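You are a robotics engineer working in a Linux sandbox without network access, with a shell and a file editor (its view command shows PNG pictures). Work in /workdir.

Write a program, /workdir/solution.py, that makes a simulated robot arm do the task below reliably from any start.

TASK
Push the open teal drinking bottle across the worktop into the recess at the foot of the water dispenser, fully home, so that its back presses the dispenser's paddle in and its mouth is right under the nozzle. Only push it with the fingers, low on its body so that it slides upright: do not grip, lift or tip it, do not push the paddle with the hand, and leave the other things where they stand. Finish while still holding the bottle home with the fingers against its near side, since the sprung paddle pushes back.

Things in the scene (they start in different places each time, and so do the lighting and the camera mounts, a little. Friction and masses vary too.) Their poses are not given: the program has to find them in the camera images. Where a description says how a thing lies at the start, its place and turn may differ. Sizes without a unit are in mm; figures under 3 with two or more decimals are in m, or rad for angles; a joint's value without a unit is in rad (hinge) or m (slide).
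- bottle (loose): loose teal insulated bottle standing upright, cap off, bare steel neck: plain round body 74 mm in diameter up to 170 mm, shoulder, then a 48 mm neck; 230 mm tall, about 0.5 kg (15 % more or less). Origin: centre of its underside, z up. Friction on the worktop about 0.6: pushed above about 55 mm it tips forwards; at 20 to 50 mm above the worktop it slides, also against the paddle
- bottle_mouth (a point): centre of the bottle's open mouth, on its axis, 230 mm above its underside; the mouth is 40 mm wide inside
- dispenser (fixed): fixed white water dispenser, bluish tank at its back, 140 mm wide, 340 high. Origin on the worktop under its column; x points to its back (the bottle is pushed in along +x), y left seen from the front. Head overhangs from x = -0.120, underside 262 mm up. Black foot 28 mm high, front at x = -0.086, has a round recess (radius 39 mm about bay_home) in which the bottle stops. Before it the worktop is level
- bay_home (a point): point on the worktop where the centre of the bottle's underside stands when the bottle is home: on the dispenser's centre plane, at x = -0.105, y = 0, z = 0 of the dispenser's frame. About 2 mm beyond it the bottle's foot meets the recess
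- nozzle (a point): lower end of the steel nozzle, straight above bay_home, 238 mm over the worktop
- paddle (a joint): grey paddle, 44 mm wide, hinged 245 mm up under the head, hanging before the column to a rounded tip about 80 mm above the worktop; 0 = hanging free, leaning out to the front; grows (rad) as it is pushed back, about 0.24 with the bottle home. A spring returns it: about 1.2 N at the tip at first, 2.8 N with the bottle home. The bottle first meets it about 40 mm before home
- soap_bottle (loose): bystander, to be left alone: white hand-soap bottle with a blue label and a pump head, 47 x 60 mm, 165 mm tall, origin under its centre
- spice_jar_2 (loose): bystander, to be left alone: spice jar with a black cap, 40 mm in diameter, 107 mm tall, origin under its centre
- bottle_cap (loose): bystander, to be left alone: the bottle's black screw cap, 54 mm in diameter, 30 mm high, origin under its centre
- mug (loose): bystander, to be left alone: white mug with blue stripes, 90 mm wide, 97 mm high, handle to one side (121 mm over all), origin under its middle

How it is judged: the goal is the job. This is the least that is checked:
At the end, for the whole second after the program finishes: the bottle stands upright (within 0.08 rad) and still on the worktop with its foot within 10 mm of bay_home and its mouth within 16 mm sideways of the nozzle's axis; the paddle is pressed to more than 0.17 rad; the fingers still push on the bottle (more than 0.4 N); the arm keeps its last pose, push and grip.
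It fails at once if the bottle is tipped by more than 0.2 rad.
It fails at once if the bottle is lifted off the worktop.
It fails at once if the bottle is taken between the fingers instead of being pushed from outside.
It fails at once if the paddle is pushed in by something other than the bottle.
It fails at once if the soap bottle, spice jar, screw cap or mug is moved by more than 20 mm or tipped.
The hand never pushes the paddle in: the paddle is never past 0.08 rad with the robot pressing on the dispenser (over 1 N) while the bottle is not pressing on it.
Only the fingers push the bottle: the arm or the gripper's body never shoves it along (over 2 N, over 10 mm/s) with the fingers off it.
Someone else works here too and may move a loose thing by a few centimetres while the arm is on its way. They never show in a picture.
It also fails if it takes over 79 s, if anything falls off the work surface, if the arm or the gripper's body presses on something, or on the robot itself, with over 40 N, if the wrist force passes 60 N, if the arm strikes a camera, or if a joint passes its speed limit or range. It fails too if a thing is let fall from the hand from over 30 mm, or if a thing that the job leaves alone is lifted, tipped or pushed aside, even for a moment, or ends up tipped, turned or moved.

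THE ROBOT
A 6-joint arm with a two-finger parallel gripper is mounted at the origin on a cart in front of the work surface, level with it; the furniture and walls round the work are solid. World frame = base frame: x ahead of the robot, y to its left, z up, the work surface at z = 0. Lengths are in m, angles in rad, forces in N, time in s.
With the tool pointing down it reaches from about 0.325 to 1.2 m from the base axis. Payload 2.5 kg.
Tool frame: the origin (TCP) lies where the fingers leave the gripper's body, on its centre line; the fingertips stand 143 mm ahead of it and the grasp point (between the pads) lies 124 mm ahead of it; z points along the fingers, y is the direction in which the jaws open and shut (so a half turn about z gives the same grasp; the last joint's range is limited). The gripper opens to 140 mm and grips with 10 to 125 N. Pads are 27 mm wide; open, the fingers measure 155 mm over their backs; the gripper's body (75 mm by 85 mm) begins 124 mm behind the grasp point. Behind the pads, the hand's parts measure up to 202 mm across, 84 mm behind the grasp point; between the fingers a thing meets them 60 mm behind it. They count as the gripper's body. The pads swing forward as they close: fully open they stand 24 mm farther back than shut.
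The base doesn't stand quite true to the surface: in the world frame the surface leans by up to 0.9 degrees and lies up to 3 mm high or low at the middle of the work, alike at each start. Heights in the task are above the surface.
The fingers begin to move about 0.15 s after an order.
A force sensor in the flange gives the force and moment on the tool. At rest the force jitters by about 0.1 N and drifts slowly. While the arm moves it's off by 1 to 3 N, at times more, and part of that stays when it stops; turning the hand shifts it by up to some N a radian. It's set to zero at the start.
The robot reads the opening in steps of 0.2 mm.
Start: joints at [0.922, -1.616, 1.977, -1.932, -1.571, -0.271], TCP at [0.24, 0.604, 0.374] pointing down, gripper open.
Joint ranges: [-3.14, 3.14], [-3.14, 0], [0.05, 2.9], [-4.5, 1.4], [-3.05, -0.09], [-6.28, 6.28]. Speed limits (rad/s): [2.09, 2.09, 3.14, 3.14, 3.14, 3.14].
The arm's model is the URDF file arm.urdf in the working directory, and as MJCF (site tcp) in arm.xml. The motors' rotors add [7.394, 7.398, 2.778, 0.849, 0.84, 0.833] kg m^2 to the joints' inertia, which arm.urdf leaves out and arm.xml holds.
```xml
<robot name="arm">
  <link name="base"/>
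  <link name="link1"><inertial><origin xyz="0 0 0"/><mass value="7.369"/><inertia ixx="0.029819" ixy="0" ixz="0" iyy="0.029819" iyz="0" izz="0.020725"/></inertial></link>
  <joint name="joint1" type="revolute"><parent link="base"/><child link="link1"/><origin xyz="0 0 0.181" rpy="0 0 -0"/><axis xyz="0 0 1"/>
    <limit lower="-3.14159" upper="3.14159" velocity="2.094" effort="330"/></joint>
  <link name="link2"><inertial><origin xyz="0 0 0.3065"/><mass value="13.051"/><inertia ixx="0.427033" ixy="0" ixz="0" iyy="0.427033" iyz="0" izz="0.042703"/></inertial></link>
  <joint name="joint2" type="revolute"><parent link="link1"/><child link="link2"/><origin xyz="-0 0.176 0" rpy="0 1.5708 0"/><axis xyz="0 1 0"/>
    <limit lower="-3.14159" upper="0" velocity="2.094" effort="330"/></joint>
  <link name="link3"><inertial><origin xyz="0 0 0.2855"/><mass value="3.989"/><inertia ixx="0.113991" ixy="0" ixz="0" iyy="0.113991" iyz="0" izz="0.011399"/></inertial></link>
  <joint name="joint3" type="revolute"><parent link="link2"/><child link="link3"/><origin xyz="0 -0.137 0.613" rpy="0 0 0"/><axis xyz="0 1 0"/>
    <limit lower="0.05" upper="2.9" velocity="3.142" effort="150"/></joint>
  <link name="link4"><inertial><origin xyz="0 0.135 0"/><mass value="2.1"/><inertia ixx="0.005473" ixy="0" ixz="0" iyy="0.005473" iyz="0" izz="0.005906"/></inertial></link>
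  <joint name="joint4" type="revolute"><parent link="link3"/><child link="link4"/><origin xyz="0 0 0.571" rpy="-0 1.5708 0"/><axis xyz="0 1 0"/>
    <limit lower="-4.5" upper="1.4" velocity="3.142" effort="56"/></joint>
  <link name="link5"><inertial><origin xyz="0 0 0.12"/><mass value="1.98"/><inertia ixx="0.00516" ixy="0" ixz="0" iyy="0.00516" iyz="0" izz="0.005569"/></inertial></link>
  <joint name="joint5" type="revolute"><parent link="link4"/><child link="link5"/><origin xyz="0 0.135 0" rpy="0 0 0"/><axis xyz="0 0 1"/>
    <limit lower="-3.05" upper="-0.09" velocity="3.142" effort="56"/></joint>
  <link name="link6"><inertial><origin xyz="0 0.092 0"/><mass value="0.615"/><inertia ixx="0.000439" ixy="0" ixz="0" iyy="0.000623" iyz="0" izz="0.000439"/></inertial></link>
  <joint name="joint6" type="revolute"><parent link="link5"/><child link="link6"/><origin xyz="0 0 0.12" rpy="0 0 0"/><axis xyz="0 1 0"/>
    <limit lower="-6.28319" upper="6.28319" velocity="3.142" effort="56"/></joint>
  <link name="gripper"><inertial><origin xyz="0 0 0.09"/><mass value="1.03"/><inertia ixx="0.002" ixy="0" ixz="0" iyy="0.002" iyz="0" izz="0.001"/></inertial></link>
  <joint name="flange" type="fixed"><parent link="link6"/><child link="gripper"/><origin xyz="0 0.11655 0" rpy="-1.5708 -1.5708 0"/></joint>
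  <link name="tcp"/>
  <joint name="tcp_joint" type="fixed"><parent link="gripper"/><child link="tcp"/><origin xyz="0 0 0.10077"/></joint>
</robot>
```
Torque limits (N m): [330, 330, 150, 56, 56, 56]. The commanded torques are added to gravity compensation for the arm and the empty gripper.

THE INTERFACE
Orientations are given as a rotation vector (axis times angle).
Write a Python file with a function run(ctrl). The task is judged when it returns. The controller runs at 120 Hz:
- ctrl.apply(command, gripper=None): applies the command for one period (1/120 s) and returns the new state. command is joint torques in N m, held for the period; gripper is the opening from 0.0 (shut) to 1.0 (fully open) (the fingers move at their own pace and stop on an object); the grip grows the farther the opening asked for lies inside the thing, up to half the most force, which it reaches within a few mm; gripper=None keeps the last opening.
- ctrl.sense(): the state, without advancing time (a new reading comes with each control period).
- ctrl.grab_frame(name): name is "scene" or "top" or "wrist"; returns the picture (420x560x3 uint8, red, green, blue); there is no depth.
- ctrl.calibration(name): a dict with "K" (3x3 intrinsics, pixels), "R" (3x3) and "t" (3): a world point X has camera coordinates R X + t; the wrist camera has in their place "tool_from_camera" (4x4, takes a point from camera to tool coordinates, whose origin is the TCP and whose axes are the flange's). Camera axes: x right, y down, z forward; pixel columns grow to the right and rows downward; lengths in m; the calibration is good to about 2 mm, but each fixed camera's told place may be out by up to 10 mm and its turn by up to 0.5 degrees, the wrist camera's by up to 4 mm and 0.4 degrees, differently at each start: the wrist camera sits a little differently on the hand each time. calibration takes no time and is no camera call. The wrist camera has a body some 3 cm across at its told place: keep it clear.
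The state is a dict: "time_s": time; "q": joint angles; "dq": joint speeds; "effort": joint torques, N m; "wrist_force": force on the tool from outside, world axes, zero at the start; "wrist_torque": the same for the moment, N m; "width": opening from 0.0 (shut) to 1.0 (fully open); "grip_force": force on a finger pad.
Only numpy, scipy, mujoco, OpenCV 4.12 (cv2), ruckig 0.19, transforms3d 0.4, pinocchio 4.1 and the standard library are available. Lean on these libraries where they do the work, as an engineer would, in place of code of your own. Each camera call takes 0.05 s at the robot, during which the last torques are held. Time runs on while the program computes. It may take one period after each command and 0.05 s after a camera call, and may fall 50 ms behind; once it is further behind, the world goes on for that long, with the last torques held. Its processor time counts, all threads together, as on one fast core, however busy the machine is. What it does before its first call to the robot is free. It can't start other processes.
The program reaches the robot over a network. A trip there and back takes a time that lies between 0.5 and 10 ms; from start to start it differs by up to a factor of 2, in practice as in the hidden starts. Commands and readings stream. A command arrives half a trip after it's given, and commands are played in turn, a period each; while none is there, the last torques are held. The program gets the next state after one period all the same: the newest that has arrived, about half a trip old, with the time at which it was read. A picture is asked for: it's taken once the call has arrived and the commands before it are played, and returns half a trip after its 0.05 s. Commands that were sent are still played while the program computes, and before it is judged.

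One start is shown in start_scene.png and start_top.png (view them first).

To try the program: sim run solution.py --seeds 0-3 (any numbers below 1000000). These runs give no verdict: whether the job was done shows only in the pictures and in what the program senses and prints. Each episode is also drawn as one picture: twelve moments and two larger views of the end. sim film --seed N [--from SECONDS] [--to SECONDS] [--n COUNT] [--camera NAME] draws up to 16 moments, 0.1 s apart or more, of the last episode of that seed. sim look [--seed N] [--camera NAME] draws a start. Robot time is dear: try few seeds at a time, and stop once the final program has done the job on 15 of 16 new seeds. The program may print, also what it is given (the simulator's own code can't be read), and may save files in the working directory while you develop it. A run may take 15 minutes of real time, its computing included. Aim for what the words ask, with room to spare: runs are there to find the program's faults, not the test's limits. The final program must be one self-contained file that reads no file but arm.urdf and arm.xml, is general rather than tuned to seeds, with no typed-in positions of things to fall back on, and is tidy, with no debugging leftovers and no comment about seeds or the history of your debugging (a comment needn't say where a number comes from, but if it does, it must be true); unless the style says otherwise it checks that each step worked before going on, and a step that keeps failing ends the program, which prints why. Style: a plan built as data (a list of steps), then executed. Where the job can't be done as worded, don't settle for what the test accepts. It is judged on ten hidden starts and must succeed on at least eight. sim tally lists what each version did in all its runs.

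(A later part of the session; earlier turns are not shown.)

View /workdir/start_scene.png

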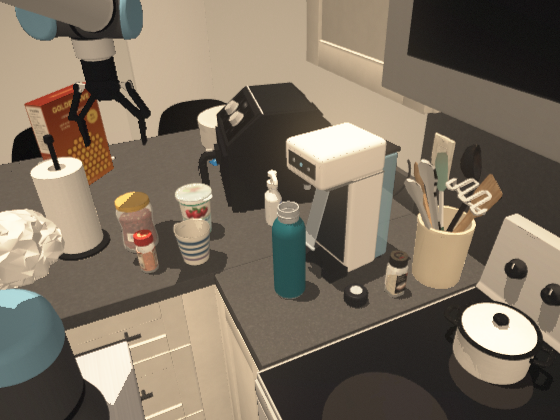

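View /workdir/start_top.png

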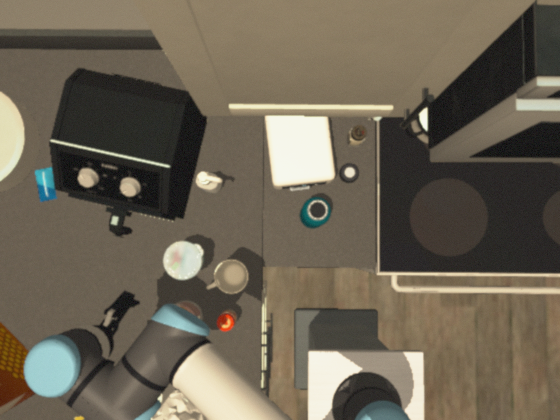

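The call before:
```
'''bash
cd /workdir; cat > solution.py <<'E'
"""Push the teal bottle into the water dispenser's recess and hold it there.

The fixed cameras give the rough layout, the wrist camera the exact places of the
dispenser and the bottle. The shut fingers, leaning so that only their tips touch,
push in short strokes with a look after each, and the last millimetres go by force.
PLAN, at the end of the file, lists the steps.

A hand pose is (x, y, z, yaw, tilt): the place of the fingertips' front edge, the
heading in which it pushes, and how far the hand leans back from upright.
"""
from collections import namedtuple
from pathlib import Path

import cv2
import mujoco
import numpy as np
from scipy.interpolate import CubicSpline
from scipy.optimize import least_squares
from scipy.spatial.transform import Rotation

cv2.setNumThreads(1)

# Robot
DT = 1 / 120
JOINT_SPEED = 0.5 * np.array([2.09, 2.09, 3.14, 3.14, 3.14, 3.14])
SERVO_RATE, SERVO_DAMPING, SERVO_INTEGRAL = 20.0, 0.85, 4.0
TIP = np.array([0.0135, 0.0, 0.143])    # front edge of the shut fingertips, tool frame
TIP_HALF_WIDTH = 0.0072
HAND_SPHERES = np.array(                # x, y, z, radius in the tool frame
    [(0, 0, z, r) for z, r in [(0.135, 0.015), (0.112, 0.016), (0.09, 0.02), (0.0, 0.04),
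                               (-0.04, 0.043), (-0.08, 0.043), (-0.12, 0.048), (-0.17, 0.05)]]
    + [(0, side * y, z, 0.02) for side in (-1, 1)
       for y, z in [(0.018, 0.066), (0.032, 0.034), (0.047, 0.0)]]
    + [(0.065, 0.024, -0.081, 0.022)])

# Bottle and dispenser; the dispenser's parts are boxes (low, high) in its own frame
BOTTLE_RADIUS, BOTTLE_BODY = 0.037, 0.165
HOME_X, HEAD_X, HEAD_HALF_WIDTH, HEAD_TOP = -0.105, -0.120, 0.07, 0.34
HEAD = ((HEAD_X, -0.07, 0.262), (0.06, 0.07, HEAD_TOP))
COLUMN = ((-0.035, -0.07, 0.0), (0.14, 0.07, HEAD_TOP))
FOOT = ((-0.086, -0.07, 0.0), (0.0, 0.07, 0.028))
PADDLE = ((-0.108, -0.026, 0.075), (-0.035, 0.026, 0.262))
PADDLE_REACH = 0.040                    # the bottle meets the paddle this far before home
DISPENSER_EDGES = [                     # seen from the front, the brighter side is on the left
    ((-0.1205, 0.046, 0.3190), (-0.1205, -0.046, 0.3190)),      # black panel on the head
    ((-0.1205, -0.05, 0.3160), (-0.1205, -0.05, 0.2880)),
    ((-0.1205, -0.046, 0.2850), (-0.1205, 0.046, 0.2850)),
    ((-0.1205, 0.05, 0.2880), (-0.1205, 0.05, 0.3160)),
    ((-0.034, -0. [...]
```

View /workdir/dev/m.png

```text
[0.5691 0.1856] 0.034529685974121094
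[0.724  0.2493 0.    ] 0.1308996938995747 0.08416342735290527
[0.6273 0.2243 0.0016] 0.11998987118494749 [-0.0019  0.0042  1.    ] [0.0022 0.002  0.0005] [[-0.0006  0.001   0.0015]] 0.042359352111816406
[0.6275 0.2247 0.0021] 0.12065724778734839 [-0.0026  0.0024  1.    ] [0.0026 0.0022 0.0005] [[0.     0.0008 0.0014]] 0.040128231048583984
[0.6267 0.2241 0.0023] 0.12062145431228329 [-0.0011  0.0037  1.    ] [0.0027 0.0022 0.0001] [[-0.001   0.0012  0.0022]] 0.03872513771057129
[0.627  0.2242 0.0024] 0.12001925363159051 [-0.0015  0.0034  1.    ] [0.003  0.0023 0.0001] [[-0.0012  0.0011  0.0022]] 0.07369232177734375
2 (array([0.563, 0.178]), np.float64(0.00662414555090552)) 0.023761272430419922
3 (array([0.5836, 0.1742]), np.float64(0.024945694497878763)) 0.024577617645263672
6 (array([0.5634, 0.1769]), np.float64(0.00389555460608248)) 0.023509740829467773
7 (array([0.5627, 0.1795]), np.float64(0.003245409324169492)) 0.023421049118041992
8 (array([0.5639, 0.1784]), np.float64(0.00107727194930285)) 0.02408766746520996
9 (array([0.5628, 0.1788]), np.float64(0.002409804038277484)) 0.02426910400390625
10 (array([0.5636, 0.1788]), np.float64(0.010187109329742846)) 0.026272058486938477
11 (array([0.563 , 0.1788]), np.float64(0.005510141010091139)) 0.02734684944152832
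14 (array([0.5635, 0.1788]), np.float64(0.008131358542499327)) 0.025585651397705078
1 [0.5461 0.1953] [0.621  0.2362] 0.13 entry 1.0 [1.05 0.13] 0.031 [1] 0.02
2 [0.4559 0.1831] [0.5577 0.2135] -0.17 entry 0.75 [ 0.71 -0.17] 0.031 [1] 0.02
3 [0.4619 0.1359] [0.5698 0.2009] 0.13 entry 0.75 [0.83 0.13] 0.031 [1] 0.02
4 [0.4534 0.1537] [0.612  0.2524] -0.22 entry 0.75 [ 0.82 -0.22] 0.031 [1] 0.02
5 [0.4832 0.1274] [0.5911 0.24  ] -0.09 entry 1.25 [ 1.25  0.98 -0.09] 0.03 [5] 0.02
6 [0.5117 0.2323] [0.6166 0.2123] -0.13 entry 0.25 [-0.25 -0.13] 0.021 [4] 0.02
7 [0.4924 0.2518] [0.5823 0.2618] -0.13 entry 0.5 [ 0.47 -0.13] 0.031 [1] 0.02
8 [0.4904 0.1967] [0.583  0.2569] 0.22 entry 1.0 [0.9  0.22] 0.031 [1] 0.02
9 [0.5098 0.2453] [0.6296 0.1633] 0.13 entry -1.0 [-0.95  0.13] 0.031 [1] 0.02
10 [0.5085 0.2074] [0.6015 0.2387] 0.09 entry 0.5 [0.62 0.09] 0.031 [1] 0.02
11 [0.4465 0.2411] [0.5446 0.224 ] -0.35 entry 0.25 [ 0.04 -0.35] 0.031 [1] 0.02
12 [0.4643 0.1331] [0.5568 0.3212] no route for the bottle leaves the hand enough room {np.float64(-1.5): np.float64(0.006119721550088997), np.float64(-1.25): np.float64(0.029401999855740612), np.float64(-1.0): np.float64(0.0578173298475977), np.float64(-0.75): np.float64(0.08631281982191716), np.float64(-0.5): np.float64(0.1136224853021885), np.float64(-0.25): np.float64(0.09548924563180275), np.float64(0.0): np.float64(0.07637327295244975), np.float64(0.25): np.float64(0.07107057316823609), np.float64(0.5): np.float64(0.07993025774365761), np.float64(0.75): np.float64(0.10096615259554911), np.float64(1.0): np.float64(0.11611870152168834), np.float64(1.25): np.float64(0.08808739864304747), np.float64(1.5): np.float64(0.06390622497697211)}
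13 [0.5334 0.2201] [0.6383 0.2662] -0.13 entry 0.75 [ 0.82 -0.13] 0.031 [1] 0.02
14 [0.5245 0.2318] [0.6141 0.184 ] 0.22 entry -1.0 [-1.04  0.22] 0.031 [1] 0.02
15 [0.4616 0.1622] [0.5927 0.2291] -0.35 entry 1.0 [ 0.96 -0.35] 0.026 [5] 0.02
16 [0.4509 0.1374] [0.5799 0.2058] -0.04 entry 0.75 [ 0.77 -0.04] 0.031 [1] 0.02
17 [0.5266 0.1585] [0.6376 0.1849] -0.04 entry 0.5 [ 0.48 -0.04] 0.031 [1] 0.02
18 [0.5096 0.1838] [0.5964 0.2742] -0.17 entry 1.25 [ 1.65  0.95 -0.17] 0.018 [35] 0.06
19 [0.4495 0.0929] [0.5575 0.2266] -0.09 entry 1.25 [ 1.34  0.84 -0.09] 0.029 [9] 0.03
20 [0.4704 0.1169] [0.5483 0.2112] 0.09 entry 1.5 [1.4  1.15 0.09] 0.026 [5] 0.02
21 [0.4676 0.2496] [0.5723 0.2824] -0.22 entry 0.75 [ 0.73 -0.22] 0.031 [1] 0.02
22 [0.5    0.2779] [0.581  0.1735] 0.04 entry -1.0 [-1.15 -1.79  0.04] 0.013 [82] 0.13
23 [0.5396 0.2508] [0.6265 0.1891] 0.09 entry -1.0 [-1.13  0.09] 0.031 [1] 0.02
24 [0.53  0.161] [0.608  0.1964] -0.04 entry 1.0 [ 1.04 -0.04] 0.028 [1] 0.02
25 [0.4291 0.1537] [0.5401 0.1891] -0.04 entry 0.5 [ 0.6  -0.04] 0.031 [1] 0.02
26 [0.4879 0.1845] [0.6108 0.2095] -0.13 entry 0.5 [ 0.45 -0.13] 0.031 [1] 0.02
27 [0.4884 0.2141] [0.6263 0.2182] -0.13 entry 0.25 [ 0.14 -0.13] 0.031 [1] 0.02
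28 [0.5561 0.2803] [0.5678 0.1366] 0.22 entry -0.75 [-2.39 -1.38  0.22] 0.008 [169] 0.24
29 [0.4256 0.1054] [0.5155 0.2295] -0.13 entry 1.5 [ 1.6   0.89 -0.13] 0.024 [28] 0.05
30 [0.4716 0.1321] [0.6395 0.2622] -0.13 entry 1.0 [ 0.89 -0.13] 0.031 [1] 0.02
31 [0.5135 0.153 ] [0.6305 0.1794] -0.04 entry 0.5 [ 0.44 -0.04] 0.031 [1] 0.02
32 [0.4763 0.2953] [0.5602 0.2573] no route for the bottle leaves the hand enough room {np.float64(-1.5): np.float64(-0.008005210745375753), np.float64(-1.25): np.float64(0.00640983452286753), np.float64(-1.0): np.float64(0.0006440523920543569), np.float64(-0.75): np.float64(-0.008605261988201211), np.float64(-0.5): np.float64(-0.00752534414407819), np.float64(-0.25): np.float64(0.00021596407732624515), np.float64(0.0): np.float64(0.008527499748351937), np.float64(0.25): np.float64(0.03110738066391638), np.float64(0.5): np.float64(0.059121034771580094), np.float64(0.75): np.float64(0.07515478144165438), np.float64(1.0): np.float64(0.05786833197446652), np.float64(1.25): np.float64(0.030302437143322928), np.float64(1.5): np.float64(0.001122339608501187)}
33 [0.4535 0.1401] [0.5374 0.2347] -0.09 entry 1.25 [ 1.37  1.13 -0.09] 0.018 [21] 0.04
34 [0.4601 0.1599] [0.625  0.2029] -0.13 entry 0.5 [ 0.43 -0.13] 0.031 [1] 0.02
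35 [0.41   0.0886] [0.5503 0.1831] 0.31 entry 0.75 [0.73 0.31] 0.013 [34] 0.05
36 [0.4342 0.1822] [0.5631 0.1952] -0.13 entry 0.25 [ 0.27 -0.13] 0.031 [1] 0.02
37 [0.4218 0.171 ] [0.5867 0.2179] 0.13 entry 0.25 [0.35 0.13] 0.025 [5] 0.02
38 [0.4684 0.0912] [0.5944 0.1788] 0.04 entry 1.0 [0.88 0.04] 0.031 [1] 0.02
39 [0.5294 0.2022] [0.6073 0.2399] -0.09 entry 1.0 [ 1.09 -0.09] 0.022 [2] 0.02
```

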